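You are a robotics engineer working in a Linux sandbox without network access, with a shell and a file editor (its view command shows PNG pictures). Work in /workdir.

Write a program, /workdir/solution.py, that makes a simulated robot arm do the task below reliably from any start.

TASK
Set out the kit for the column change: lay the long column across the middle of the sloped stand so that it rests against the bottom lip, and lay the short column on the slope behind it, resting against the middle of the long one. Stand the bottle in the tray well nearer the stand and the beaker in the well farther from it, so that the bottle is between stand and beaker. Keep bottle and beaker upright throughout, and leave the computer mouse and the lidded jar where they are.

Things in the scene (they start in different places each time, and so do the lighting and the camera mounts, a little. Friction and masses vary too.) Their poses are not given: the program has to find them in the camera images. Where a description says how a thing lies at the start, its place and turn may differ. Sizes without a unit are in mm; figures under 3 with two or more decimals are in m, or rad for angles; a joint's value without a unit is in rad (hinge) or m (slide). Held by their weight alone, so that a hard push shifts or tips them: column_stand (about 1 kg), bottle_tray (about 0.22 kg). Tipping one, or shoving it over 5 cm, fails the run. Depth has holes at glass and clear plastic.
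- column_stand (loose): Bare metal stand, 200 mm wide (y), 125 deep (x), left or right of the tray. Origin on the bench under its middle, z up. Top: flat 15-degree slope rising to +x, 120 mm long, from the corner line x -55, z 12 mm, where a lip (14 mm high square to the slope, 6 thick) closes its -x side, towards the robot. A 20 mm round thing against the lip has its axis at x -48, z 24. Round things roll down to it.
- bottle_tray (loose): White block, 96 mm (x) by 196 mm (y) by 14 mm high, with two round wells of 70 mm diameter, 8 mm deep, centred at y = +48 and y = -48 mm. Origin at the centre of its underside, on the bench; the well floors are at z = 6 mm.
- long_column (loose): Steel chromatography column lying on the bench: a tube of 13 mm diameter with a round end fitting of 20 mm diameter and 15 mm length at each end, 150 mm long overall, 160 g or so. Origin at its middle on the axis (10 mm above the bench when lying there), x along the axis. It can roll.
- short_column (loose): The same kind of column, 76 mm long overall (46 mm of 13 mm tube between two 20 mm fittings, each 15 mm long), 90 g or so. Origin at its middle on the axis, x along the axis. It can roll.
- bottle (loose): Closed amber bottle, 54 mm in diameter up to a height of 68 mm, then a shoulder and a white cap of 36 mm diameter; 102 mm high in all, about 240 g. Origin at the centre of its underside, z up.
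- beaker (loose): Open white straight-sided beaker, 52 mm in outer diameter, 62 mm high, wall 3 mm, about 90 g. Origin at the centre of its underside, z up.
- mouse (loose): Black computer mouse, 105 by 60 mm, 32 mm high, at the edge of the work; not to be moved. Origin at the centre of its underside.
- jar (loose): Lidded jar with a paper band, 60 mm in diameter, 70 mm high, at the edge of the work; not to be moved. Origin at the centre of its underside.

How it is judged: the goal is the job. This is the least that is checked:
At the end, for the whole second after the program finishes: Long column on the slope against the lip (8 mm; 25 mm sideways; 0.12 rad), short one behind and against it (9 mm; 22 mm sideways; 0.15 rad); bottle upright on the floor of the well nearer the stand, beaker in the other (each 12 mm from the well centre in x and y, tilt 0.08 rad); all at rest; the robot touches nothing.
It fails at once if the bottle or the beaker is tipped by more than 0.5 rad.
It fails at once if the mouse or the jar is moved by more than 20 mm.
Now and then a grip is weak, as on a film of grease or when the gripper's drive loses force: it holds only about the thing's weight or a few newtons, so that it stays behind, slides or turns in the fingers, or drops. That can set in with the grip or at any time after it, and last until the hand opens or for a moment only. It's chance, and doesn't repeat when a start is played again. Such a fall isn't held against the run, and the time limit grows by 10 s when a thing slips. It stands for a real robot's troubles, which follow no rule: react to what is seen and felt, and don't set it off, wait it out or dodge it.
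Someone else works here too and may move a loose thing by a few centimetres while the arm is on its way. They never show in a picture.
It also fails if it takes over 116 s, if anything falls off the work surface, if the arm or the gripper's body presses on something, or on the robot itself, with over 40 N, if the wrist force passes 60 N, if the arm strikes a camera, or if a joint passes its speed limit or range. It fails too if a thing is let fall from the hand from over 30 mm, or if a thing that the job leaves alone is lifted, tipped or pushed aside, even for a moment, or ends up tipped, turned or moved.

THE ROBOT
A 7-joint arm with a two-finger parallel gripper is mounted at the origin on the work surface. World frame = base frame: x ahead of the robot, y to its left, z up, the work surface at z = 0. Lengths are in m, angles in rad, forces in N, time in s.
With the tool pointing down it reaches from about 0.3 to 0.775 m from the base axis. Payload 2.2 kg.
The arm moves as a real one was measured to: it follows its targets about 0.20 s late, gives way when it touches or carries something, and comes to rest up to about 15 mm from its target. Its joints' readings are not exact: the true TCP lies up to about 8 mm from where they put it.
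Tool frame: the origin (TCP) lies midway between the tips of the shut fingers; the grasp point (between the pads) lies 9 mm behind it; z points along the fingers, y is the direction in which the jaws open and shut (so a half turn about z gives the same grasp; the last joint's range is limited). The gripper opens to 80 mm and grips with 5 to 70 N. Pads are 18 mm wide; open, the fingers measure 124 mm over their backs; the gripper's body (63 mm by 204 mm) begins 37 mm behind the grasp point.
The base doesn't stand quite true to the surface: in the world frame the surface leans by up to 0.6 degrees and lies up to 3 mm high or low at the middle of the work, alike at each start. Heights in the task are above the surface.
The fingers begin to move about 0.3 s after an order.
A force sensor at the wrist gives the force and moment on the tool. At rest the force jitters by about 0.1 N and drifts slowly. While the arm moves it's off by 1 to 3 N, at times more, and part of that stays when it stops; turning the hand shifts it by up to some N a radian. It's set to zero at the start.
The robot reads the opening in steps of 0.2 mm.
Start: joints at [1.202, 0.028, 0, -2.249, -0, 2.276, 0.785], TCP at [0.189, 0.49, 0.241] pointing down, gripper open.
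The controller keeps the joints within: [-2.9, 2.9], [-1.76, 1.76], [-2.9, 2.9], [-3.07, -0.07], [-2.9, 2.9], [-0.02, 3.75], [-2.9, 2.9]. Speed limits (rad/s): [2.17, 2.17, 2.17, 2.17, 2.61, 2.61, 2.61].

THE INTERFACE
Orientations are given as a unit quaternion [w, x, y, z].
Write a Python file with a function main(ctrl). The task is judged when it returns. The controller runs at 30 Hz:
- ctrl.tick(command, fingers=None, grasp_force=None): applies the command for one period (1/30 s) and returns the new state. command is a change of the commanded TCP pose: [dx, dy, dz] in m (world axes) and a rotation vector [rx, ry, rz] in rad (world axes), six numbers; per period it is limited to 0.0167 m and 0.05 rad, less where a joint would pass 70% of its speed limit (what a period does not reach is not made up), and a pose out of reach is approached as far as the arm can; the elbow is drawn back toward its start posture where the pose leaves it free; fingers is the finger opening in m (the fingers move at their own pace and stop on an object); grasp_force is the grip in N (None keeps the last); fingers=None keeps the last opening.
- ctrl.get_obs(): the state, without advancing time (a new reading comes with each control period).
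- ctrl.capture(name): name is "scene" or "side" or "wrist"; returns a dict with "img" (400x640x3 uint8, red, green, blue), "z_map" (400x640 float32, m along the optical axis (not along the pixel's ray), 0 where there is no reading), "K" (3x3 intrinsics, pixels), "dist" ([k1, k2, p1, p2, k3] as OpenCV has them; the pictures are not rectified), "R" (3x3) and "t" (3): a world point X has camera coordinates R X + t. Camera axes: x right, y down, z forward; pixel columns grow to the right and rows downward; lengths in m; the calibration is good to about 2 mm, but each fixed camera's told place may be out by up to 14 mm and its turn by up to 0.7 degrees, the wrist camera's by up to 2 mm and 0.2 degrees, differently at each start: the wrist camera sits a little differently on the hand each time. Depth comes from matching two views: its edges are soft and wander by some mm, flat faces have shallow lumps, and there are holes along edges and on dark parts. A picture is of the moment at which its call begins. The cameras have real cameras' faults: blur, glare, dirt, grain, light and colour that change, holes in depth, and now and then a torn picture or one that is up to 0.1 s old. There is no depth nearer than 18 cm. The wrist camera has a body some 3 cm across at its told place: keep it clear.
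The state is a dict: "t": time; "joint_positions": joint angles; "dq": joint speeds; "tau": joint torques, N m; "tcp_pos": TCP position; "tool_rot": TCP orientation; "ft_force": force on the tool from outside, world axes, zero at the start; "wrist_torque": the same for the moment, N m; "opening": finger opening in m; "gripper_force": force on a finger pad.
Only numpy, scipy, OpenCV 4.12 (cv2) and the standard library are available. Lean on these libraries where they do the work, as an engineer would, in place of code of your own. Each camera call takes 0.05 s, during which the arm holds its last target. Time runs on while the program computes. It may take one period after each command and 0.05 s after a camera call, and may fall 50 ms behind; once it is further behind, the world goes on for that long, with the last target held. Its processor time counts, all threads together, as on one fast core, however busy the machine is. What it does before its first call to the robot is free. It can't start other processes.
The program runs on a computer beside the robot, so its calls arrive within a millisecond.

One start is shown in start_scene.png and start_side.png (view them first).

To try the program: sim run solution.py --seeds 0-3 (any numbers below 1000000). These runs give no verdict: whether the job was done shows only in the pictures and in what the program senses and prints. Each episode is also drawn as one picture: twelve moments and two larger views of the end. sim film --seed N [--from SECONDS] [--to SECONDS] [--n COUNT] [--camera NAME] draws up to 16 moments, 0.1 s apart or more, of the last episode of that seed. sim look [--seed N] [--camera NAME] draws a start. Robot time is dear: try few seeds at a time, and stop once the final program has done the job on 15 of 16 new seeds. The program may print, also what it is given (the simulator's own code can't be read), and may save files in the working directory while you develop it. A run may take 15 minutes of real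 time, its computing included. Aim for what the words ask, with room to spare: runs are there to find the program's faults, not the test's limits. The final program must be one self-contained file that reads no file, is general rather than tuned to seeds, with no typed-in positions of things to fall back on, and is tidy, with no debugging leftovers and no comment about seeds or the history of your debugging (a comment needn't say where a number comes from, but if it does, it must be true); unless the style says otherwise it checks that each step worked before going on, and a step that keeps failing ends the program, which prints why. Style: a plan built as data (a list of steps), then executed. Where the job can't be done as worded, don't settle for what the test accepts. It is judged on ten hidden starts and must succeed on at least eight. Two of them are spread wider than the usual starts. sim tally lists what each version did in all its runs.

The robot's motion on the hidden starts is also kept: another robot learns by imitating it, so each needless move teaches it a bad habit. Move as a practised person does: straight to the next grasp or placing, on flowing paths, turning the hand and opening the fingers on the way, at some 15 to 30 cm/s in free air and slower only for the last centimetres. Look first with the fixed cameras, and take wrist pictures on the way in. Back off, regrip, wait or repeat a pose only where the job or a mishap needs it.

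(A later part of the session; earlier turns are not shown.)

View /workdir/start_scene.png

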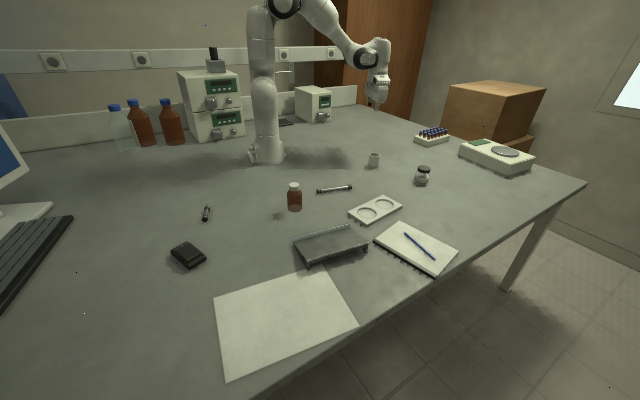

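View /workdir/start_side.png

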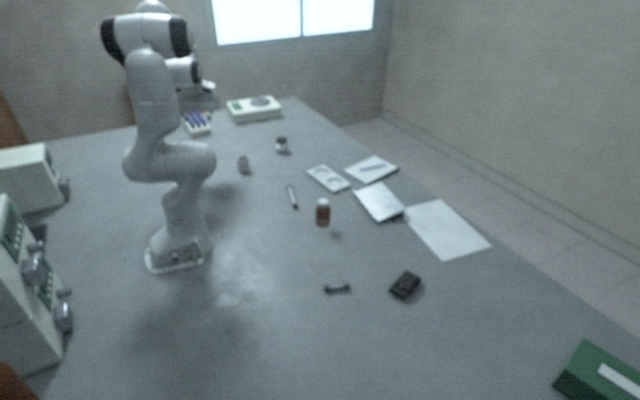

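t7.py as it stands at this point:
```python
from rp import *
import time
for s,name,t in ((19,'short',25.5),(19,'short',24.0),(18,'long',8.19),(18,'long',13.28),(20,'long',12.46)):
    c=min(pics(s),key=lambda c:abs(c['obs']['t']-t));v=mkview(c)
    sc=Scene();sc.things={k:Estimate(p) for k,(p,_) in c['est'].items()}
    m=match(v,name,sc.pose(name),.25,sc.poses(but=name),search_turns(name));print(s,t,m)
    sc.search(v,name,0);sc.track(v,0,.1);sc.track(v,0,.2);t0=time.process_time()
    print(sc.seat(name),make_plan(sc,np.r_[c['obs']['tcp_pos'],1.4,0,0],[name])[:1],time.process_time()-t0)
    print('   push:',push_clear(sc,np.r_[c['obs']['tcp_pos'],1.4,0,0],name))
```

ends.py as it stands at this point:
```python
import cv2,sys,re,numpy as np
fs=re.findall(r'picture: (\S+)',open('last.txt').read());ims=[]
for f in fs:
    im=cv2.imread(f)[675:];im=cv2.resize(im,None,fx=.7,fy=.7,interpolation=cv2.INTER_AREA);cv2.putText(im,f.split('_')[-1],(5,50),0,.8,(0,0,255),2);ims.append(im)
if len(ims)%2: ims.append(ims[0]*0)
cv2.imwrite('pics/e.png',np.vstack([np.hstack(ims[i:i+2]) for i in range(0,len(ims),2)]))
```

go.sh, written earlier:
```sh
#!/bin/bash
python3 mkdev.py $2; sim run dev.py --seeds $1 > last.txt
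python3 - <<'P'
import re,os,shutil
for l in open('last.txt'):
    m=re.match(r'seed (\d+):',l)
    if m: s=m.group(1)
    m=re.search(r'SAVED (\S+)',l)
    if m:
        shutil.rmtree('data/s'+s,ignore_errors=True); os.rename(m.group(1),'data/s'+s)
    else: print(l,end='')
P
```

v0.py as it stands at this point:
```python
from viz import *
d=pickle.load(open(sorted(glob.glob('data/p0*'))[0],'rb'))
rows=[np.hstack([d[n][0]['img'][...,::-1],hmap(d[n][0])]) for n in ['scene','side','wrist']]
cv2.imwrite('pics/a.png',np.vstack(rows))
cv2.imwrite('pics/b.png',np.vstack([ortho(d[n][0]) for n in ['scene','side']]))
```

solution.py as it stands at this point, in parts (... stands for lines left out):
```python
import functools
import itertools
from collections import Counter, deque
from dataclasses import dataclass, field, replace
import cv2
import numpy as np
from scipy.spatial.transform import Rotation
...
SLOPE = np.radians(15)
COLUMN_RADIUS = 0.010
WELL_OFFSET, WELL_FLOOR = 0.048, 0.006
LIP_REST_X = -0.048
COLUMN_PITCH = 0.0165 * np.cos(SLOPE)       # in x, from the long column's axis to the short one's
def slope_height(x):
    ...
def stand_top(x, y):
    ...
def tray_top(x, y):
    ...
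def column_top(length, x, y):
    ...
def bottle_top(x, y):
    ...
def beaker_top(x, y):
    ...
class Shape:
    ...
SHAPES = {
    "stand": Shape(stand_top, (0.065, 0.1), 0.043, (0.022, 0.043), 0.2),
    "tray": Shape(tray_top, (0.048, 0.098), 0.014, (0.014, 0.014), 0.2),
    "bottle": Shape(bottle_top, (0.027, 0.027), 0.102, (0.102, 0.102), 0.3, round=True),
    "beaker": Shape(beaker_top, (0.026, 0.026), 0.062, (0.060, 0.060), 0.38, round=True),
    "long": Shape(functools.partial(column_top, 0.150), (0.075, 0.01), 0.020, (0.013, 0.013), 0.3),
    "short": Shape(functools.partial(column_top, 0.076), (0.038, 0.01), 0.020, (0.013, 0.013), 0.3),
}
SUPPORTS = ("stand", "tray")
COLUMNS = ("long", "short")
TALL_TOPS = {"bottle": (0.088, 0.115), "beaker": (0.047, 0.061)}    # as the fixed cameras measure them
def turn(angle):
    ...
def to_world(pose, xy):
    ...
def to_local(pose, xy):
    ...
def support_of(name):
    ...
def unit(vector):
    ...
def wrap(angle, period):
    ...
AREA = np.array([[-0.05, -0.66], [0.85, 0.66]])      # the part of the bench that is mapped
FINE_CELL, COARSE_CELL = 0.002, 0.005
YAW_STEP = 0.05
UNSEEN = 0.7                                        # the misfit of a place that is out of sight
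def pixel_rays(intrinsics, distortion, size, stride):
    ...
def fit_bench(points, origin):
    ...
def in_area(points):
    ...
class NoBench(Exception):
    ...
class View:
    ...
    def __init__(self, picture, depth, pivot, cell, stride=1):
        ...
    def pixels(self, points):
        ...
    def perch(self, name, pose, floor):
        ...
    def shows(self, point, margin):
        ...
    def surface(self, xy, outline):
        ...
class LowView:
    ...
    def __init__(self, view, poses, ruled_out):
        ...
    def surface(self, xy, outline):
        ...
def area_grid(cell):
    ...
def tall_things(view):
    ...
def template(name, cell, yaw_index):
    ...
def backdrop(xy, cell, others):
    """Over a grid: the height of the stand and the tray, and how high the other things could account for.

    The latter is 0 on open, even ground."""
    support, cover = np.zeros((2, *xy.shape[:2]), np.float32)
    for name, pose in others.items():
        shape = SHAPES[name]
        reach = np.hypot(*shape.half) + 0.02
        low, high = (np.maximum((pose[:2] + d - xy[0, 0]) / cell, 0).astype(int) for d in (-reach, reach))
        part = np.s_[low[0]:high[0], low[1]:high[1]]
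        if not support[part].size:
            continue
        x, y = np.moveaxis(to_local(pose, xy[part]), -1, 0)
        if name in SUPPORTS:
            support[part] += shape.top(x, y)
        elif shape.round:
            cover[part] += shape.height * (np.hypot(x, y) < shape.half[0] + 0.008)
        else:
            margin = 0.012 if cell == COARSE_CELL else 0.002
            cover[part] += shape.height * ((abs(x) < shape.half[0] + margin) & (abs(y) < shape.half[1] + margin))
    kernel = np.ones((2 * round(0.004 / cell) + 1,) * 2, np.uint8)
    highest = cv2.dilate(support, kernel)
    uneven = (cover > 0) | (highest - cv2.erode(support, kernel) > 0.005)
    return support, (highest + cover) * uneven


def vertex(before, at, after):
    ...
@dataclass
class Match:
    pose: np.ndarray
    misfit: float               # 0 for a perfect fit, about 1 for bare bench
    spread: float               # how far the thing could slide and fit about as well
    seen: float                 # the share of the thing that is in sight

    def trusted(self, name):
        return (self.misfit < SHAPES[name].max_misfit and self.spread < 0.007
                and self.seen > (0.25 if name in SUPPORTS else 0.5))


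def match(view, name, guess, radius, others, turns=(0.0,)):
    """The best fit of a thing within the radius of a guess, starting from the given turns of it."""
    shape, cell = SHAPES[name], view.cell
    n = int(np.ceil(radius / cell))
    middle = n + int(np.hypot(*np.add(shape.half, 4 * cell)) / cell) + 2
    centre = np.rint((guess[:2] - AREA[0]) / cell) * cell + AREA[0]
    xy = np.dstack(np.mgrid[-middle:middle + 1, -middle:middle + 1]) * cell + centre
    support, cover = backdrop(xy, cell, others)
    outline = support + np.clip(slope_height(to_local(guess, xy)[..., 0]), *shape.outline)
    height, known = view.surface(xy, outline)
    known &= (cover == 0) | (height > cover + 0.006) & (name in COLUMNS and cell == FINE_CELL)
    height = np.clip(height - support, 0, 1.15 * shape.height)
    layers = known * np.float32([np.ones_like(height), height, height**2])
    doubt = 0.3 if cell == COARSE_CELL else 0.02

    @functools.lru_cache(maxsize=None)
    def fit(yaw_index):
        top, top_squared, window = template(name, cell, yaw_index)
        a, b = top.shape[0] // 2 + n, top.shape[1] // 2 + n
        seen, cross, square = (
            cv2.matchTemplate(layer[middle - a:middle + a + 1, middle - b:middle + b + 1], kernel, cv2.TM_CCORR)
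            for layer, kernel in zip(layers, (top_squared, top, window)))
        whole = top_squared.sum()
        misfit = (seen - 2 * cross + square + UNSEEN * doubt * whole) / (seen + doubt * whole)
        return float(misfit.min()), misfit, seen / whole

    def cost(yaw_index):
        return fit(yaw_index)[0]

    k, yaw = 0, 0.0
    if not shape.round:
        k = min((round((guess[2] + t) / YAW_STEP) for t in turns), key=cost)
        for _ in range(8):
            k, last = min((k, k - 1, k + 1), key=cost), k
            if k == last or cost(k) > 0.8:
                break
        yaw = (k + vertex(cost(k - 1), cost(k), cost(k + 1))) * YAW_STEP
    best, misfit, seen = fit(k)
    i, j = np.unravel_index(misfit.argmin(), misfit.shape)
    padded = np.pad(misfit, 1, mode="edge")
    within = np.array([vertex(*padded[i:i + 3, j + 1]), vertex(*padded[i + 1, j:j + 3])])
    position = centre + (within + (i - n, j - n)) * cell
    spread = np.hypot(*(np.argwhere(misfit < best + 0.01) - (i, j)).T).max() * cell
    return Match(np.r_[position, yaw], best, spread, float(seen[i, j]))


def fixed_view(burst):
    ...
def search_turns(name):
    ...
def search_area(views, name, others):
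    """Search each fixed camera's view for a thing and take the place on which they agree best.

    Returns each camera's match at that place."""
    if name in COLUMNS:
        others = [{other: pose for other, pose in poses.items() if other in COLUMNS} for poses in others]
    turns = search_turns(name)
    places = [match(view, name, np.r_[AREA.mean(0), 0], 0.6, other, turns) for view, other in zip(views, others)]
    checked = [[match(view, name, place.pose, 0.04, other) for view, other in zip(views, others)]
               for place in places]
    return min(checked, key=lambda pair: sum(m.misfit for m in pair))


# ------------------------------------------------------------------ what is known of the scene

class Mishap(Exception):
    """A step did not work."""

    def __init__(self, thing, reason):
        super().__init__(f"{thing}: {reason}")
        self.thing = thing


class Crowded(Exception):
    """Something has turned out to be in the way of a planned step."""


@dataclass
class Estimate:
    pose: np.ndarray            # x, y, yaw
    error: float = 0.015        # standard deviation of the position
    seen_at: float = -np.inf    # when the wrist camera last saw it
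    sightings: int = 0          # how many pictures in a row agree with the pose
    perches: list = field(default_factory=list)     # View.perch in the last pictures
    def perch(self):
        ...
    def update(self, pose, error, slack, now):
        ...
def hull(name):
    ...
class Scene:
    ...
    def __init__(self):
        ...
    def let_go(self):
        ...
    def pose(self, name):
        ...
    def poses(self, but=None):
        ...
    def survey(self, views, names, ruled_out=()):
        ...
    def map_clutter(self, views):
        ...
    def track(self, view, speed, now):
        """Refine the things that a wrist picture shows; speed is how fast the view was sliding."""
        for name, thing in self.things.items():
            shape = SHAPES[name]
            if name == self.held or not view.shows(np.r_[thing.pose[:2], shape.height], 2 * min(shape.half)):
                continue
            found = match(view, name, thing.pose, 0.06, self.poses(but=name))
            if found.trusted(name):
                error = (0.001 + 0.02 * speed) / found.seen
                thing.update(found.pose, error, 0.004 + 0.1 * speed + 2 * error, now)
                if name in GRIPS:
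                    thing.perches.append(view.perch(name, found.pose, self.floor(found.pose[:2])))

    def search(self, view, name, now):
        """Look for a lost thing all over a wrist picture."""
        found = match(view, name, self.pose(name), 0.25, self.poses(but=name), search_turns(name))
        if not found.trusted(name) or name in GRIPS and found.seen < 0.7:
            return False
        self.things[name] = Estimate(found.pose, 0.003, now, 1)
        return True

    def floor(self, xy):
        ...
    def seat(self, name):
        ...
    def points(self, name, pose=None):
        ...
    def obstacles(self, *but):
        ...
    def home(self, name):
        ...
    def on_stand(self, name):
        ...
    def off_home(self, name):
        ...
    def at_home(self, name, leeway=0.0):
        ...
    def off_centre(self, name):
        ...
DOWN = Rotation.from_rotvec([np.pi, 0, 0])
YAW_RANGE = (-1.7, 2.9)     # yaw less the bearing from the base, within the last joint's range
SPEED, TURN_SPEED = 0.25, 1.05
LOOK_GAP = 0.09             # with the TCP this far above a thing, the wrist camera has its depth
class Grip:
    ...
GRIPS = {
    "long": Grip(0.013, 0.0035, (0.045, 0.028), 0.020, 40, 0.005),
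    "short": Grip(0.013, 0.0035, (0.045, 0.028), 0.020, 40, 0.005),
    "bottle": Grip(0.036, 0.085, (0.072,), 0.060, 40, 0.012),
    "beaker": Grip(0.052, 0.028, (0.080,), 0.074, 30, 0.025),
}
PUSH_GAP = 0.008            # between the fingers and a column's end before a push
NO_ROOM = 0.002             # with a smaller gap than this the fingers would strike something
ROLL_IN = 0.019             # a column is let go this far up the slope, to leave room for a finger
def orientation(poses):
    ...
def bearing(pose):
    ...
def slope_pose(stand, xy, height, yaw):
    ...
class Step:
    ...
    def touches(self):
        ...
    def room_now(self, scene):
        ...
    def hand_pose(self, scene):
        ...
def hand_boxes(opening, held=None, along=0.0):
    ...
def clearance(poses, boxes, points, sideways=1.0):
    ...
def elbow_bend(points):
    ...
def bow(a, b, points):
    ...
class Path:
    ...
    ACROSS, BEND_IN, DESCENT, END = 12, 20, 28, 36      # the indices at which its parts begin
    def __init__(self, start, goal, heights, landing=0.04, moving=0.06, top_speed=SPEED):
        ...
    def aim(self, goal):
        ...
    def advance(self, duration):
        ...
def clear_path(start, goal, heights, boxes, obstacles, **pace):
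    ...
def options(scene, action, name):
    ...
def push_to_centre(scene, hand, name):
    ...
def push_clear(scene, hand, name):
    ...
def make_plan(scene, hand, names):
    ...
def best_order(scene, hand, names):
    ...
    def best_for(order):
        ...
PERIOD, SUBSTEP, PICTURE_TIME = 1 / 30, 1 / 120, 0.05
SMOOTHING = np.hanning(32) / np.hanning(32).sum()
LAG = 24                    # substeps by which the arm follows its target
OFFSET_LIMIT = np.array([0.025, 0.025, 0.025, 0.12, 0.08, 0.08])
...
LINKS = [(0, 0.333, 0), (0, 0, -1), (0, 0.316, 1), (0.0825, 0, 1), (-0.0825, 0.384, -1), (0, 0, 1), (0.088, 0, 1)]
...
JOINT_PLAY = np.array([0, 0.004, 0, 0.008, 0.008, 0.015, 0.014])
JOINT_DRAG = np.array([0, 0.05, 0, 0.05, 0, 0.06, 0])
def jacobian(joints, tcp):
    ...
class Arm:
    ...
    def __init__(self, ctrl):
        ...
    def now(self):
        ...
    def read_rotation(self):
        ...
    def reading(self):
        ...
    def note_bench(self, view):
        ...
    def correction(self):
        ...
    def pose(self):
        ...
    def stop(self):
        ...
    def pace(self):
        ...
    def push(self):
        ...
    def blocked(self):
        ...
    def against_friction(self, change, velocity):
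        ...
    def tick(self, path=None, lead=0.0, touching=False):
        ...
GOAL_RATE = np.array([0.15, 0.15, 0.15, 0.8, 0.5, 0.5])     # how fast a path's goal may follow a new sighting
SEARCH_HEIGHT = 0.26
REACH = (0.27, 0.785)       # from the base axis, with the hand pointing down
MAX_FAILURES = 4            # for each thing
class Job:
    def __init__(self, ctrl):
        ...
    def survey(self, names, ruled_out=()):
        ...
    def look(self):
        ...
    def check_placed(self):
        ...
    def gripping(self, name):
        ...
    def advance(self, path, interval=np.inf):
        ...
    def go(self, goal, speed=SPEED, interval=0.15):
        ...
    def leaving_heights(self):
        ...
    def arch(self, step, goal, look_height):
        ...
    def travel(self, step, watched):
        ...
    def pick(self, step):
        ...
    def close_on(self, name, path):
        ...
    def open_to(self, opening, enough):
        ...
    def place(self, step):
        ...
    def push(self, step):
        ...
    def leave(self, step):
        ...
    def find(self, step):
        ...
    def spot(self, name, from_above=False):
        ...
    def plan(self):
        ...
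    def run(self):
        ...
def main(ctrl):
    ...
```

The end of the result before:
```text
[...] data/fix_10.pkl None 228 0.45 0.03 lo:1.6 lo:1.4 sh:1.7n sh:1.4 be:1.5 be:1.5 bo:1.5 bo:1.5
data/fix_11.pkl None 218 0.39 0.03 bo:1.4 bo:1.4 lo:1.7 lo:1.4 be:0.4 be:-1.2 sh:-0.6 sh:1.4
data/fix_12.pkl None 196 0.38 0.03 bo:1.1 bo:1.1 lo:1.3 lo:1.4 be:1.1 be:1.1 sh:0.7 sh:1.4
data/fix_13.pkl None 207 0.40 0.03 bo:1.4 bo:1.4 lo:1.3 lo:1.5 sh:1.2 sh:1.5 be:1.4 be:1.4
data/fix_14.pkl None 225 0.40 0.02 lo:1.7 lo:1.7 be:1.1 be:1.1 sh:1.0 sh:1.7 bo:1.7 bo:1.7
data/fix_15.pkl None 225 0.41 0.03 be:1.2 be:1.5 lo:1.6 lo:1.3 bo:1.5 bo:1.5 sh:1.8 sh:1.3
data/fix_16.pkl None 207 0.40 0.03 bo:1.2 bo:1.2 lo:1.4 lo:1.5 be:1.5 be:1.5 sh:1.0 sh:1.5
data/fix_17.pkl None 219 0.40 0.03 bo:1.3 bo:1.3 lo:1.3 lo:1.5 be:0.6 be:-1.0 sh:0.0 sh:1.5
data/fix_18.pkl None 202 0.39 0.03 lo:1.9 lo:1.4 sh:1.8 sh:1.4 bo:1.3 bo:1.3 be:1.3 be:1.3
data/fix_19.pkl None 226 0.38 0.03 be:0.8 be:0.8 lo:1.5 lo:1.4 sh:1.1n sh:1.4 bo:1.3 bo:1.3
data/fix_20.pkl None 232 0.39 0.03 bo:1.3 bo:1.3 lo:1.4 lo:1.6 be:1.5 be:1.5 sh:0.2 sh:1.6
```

```bash
cd /workdir; python3 - <<'E'
s=open('solution.py').read()
s=s.replace("    doubt = 0.3 if cell == COARSE_CELL else 0.02\n","    doubt = 0.3 if cell == COARSE_CELL or radius > 0.1 else 0.02        # how much a partial sight counts against\n")
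s=s.replace('''self.poses(but=name), search_turns(name))
''','''self.poses(but=name), search_turns(name))
        found = match(view, name, found.pose, 0.01, self.poses(but=name))
''')
open('solution.py','w').write(s)
E
cat >> t7.py <<'E'
ims=[]
for t in (24.0,25.5):
    c=min(pics(19),key=lambda c:abs(c['obs']['t']-t));v=mkview(c)
    P={k:p for k,(p,_) in c['est'].items() if k!='short'}
    xy=np.dstack(np.mgrid[-60:61,-60:61])*.002+(.62,-.04)
    su,co=backdrop(xy,.002,P);h,k=v.surface(xy,su+.013);k&=(co==0)|(h>co+.006)
    im=cv2.applyColorMap((np.clip((h-su)/.025,0,1)*255).astype(np.uint8),cv2.COLORMAP_TURBO); im[~k]=255
    ims.append(cv2.resize(im,None,fx=5,fy=5,interpolation=0))
    print(match(v,'short',np.array([.595,-.01,.6]),.02,P,(-.2,0,.2)))
cv2.imwrite('pics/a.png',np.hstack(ims))
E
export OPENBLAS_NUM_THREADS=1 OPENCV_FOR_THREADS_NUM=1; python3 t7.py | grep Match
```

View /workdir/pics/a.png

```text
19 25.5 Match(pose=array([ 0.6008, -0.0142,  0.5203]), misfit=0.4309062063694, spread=np.float64(0.002), seen=0.7611293792724609)
19 24.0 Match(pose=array([ 0.604 , -0.0181,  0.4645]), misfit=0.4513917565345764, spread=np.float64(0.0), seen=0.7646899819374084)
18 8.19 Match(pose=array([ 0.6   , -0.0586,  1.2926]), misfit=0.3229201138019562, spread=np.float64(0.0), seen=0.9091641902923584)
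18 13.28 Match(pose=array([ 0.5998, -0.0581,  1.368 ]), misfit=0.34561970829963684, spread=np.float64(0.0), seen=0.857241153717041)
20 12.46 Match(pose=array([ 0.6097, -0.1676,  1.4932]), misfit=0.2415209859609604, spread=np.float64(0.002), seen=0.740074634552002)
Match(pose=array([ 0.604 , -0.0181,  0.4657]), misfit=0.3626810908317566, spread=np.float64(0.0), seen=0.7646899819374084)
Match(pose=array([ 0.6008, -0.0142,  0.5242]), misfit=0.3344479203224182, spread=np.float64(0.002), seen=0.7611293792724609)
```

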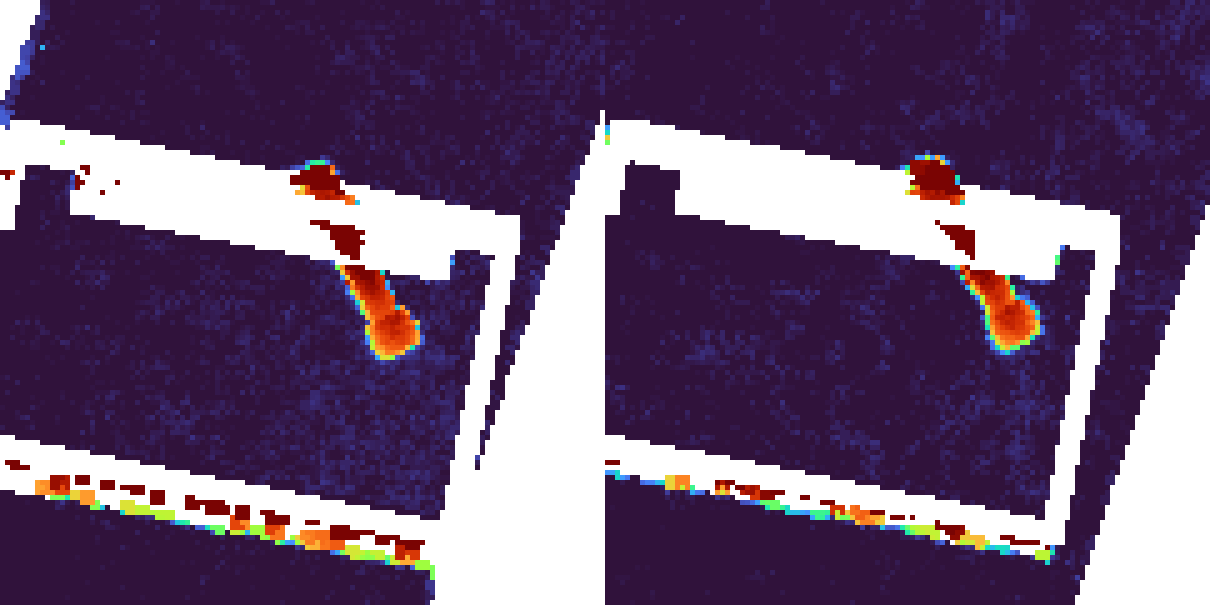

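```bash
cd /workdir; python3 - <<'E'
s=open('solution.py').read()
def rep(a,b):
    global s
    assert s.count(a)>=1,a
    s=s.replace(a,b)
rep('''    def trusted(self, name):
        return (self.misfit < SHAPES[name].max_misfit and self.spread < 0.007
''','''    def trusted(self, name, astray=False):
        """A thing that has gone astray may lie propped up, and then fits less well."""
        leeway = 0.14 if astray and self.seen > 0.7 else 0
        return (self.misfit < SHAPES[name].max_misfit + leeway and self.spread < 0.007
''')
rep("            if found.trusted(name):","            if found.trusted(name, thing.astray):")
rep("if not found.trusted(name) or name","if not found.trusted(name, astray=True) or name")
rep("Estimate(found.pose, 0.003, now, 1)","Estimate(found.pose, 0.003, now, sightings=1, astray=True)")
rep("    perches: list","    astray: bool = False        # whether it had to be searched for\n    perches: list")
rep("    highest = cv2.dilate(support, kernel)\n","    smear = cv2.dilate(support * (support > 0.038), kernel, iterations=4)       # behind the stand's high edge\n    highest = np.maximum(cv2.dilate(support, kernel), smear)\n")
open('solution.py','w').write(s)
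E
./go.sh 18-19 inj3.py; python3 ends.py
```

```text
seed 18: ran (48.73 s, 0.54 s of it while the program computed)
  peaks (forces smoothed over 0.04 s; joint_speed as a share of its limit): {'wrist_N': 8.74, 'joint_speed': 0.41}; upsets: ['long_column was moved 35 mm at 3.3 s']
  printed:
    {'stand': [0.655, -0.127, -0.189], 'tray': [0.606, 0.117, 0.02], 'bottle': [0.3269999921321869, -0.2980000078678131, 0.0], 'beaker': [0.4320000112056732, 0.382999986410141, 0.0], 'long': [0.523, -0.01, -1.275], 'short': [0.481, 0.146, -1.368]}
    0.92 pick long yaw 1.87 skew 0 along 0.000 way [0 0] open 0.045 room 0.008
    3.35 pick long yaw 1.87 skew 0 along 0.024 way [0 0] open 0.028 room 0.015
    5.33 place long yaw 1.38 skew 0 along 0.000 way [0 0] open 0.02 room 0.082
       INJECT long 5.97 [ 0.575 -0.032  0.035]
    At 6.4 s, in 'place long': long: slipped out of the fingers
    6.38 find long yaw 0.00 skew 0.0 along 0.000 way [0 0] open 0.0 room 0.000
    9.73 pick long yaw 1.80 skew 0 along 0.000 way [0 0] open 0.045 room 0.100
    12.70 place long yaw 1.39 skew 0 along 0.000 way [0 0] open 0.02 room 0.086
    15.52 pick short yaw 1.80 skew 0 along 0.000 way [0 0] open 0.045 room 0.028
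    19.28 place short yaw 1.39 skew 0 along 0.000 way [0 0] open 0.02 room 0.092
       INJECT short 19.92 [0.494 0.137 0.034]
    At 20.3 s, in 'place short': short: slipped out of the fingers
    20.33 find short yaw 0.00 skew 0.0 along 0.000 way [0 0] open 0.0 room 0.000
    21.38 push short yaw 1.70 skew 0.0 along 0.000 way [ 0.013 -0.099] open 0.0 room 0.000
    25.22 find short yaw 0.00 skew 0.0 along 0.000 way [0 0] open 0.0 room 0.000
    26.92 pick short yaw 1.69 skew 0 along 0.000 way [0 0] open 0.028 room 0.013
    29.10 place short yaw 1.38 skew 0 along 0.000 way [0 0] open 0.02 room 0.088
    31.57 pick bottle yaw 1.36 skew 0 along 0.000 way [0 0] open 0.072 room 0.100
    35.73 place bottle yaw 1.36 skew 0 along 0.000 way [0 0] open 0.06 room 0.100
    39.18 pick beaker yaw 1.36 skew 0 along 0.000 way [0 0] open 0.08 room 0.100
    43.20 place beaker yaw 1.36 skew 0 along 0.000 way [0 0] open 0.074 room 0.034
    46.00 leave beaker yaw 0.00 skew 0.0 along 0.000 way [0 0] open 0.0 room 0.000
    {'long': [0.0037, 0.0018], 'short': [0.0028, 0.0011], 'bottle': [0.0032, -0.0019], 'beaker': [0.0026, 0.0026]}
    Done: all four things were seen in their places.
seed 19: ran (40.88 s, 0.56 s of it while the program computed)
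  peaks (forces smoothed over 0.04 s; joint_speed as a share of its limit): {'wrist_N': 8.74, 'joint_speed': 0.57}
  printed:
    {'stand': [0.627, -0.059, -0.19], 'tray': [0.624, 0.34, 0.006], 'bottle': [0.3199999928474426, -0.38499999046325684, 0.0], 'beaker': [0.5370000004768372, 0.16200000047683716, 0.0], 'long': [0.456, 0.228, 1.548], 'short': [0.52, -0.035, 1.123]}
    0.92 pick beaker yaw 0.79 skew 0 along 0.000 way [0 0] open 0.08 room 0.027
    4.88 place beaker yaw 1.31 skew 0 along 0.000 way [0 0] open 0.074 room 0.085
    7.58 pick long yaw 1.55 skew 0 along 0.000 way [0 0] open 0.045 room 0.040
    11.17 place long yaw 1.38 skew 0 along 0.000 way [0 0] open 0.02 room 0.100
       INJECT long 11.80 [0.473 0.223 0.032]
    At 12.2 s, in 'place long': long: slipped out of the fingers
    12.22 find long yaw 0.00 skew 0.0 along 0.000 way [0 0] open 0.0 room 0.000
    13.87 pick long yaw 1.47 skew 0 along 0.000 way [0 0] open 0.045 room 0.055
    16.25 place long yaw 1.38 skew 0 along 0.000 way [0 0] open 0.02 room 0.100
    19.17 pick short yaw 1.14 skew 0 along 0.000 way [0 0] open 0.028 room 0.009
    21.87 place short yaw 1.38 skew 0 along 0.000 way [0 0] open 0.02 room 0.100
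       INJECT short 22.50 [ 0.533 -0.044  0.035]
    At 22.9 s, in 'place short': short: slipped out of the fingers
    22.92 find short yaw 0.00 skew 0.0 along 0.000 way [0 0] open 0.0 room 0.000
    24.63 pick short yaw 0.78 skew 0.45 along 0.000 way [0 0] open 0.045 room 0.003
    26.98 place short yaw 1.38 skew 0 along 0.000 way [0 0] open 0.02 room 0.100
    29.32 pick bottle yaw 1.33 skew 0 along 0.000 way [0 0] open 0.072 room 0.100
    33.65 place bottle yaw 1.33 skew 0 along 0.000 way [0 0] open 0.06 room 0.063
    38.17 leave bottle yaw 0.00 skew 0.0 along 0.000 way [0 0] open 0.0 room 0.000
    {'long': [0.0019, 0.0006], 'short': [0.0067, 0.0006], 'bottle': [0.0035, -0.0035], 'beaker': [0.0013, 0.002]}
    Done: all four things were seen in their places.
seed 18 drawn, picture: /workdir/pics/film_43_18.png
seed 19 drawn, picture: /workdir/pics/film_43_19.png
2 run
```

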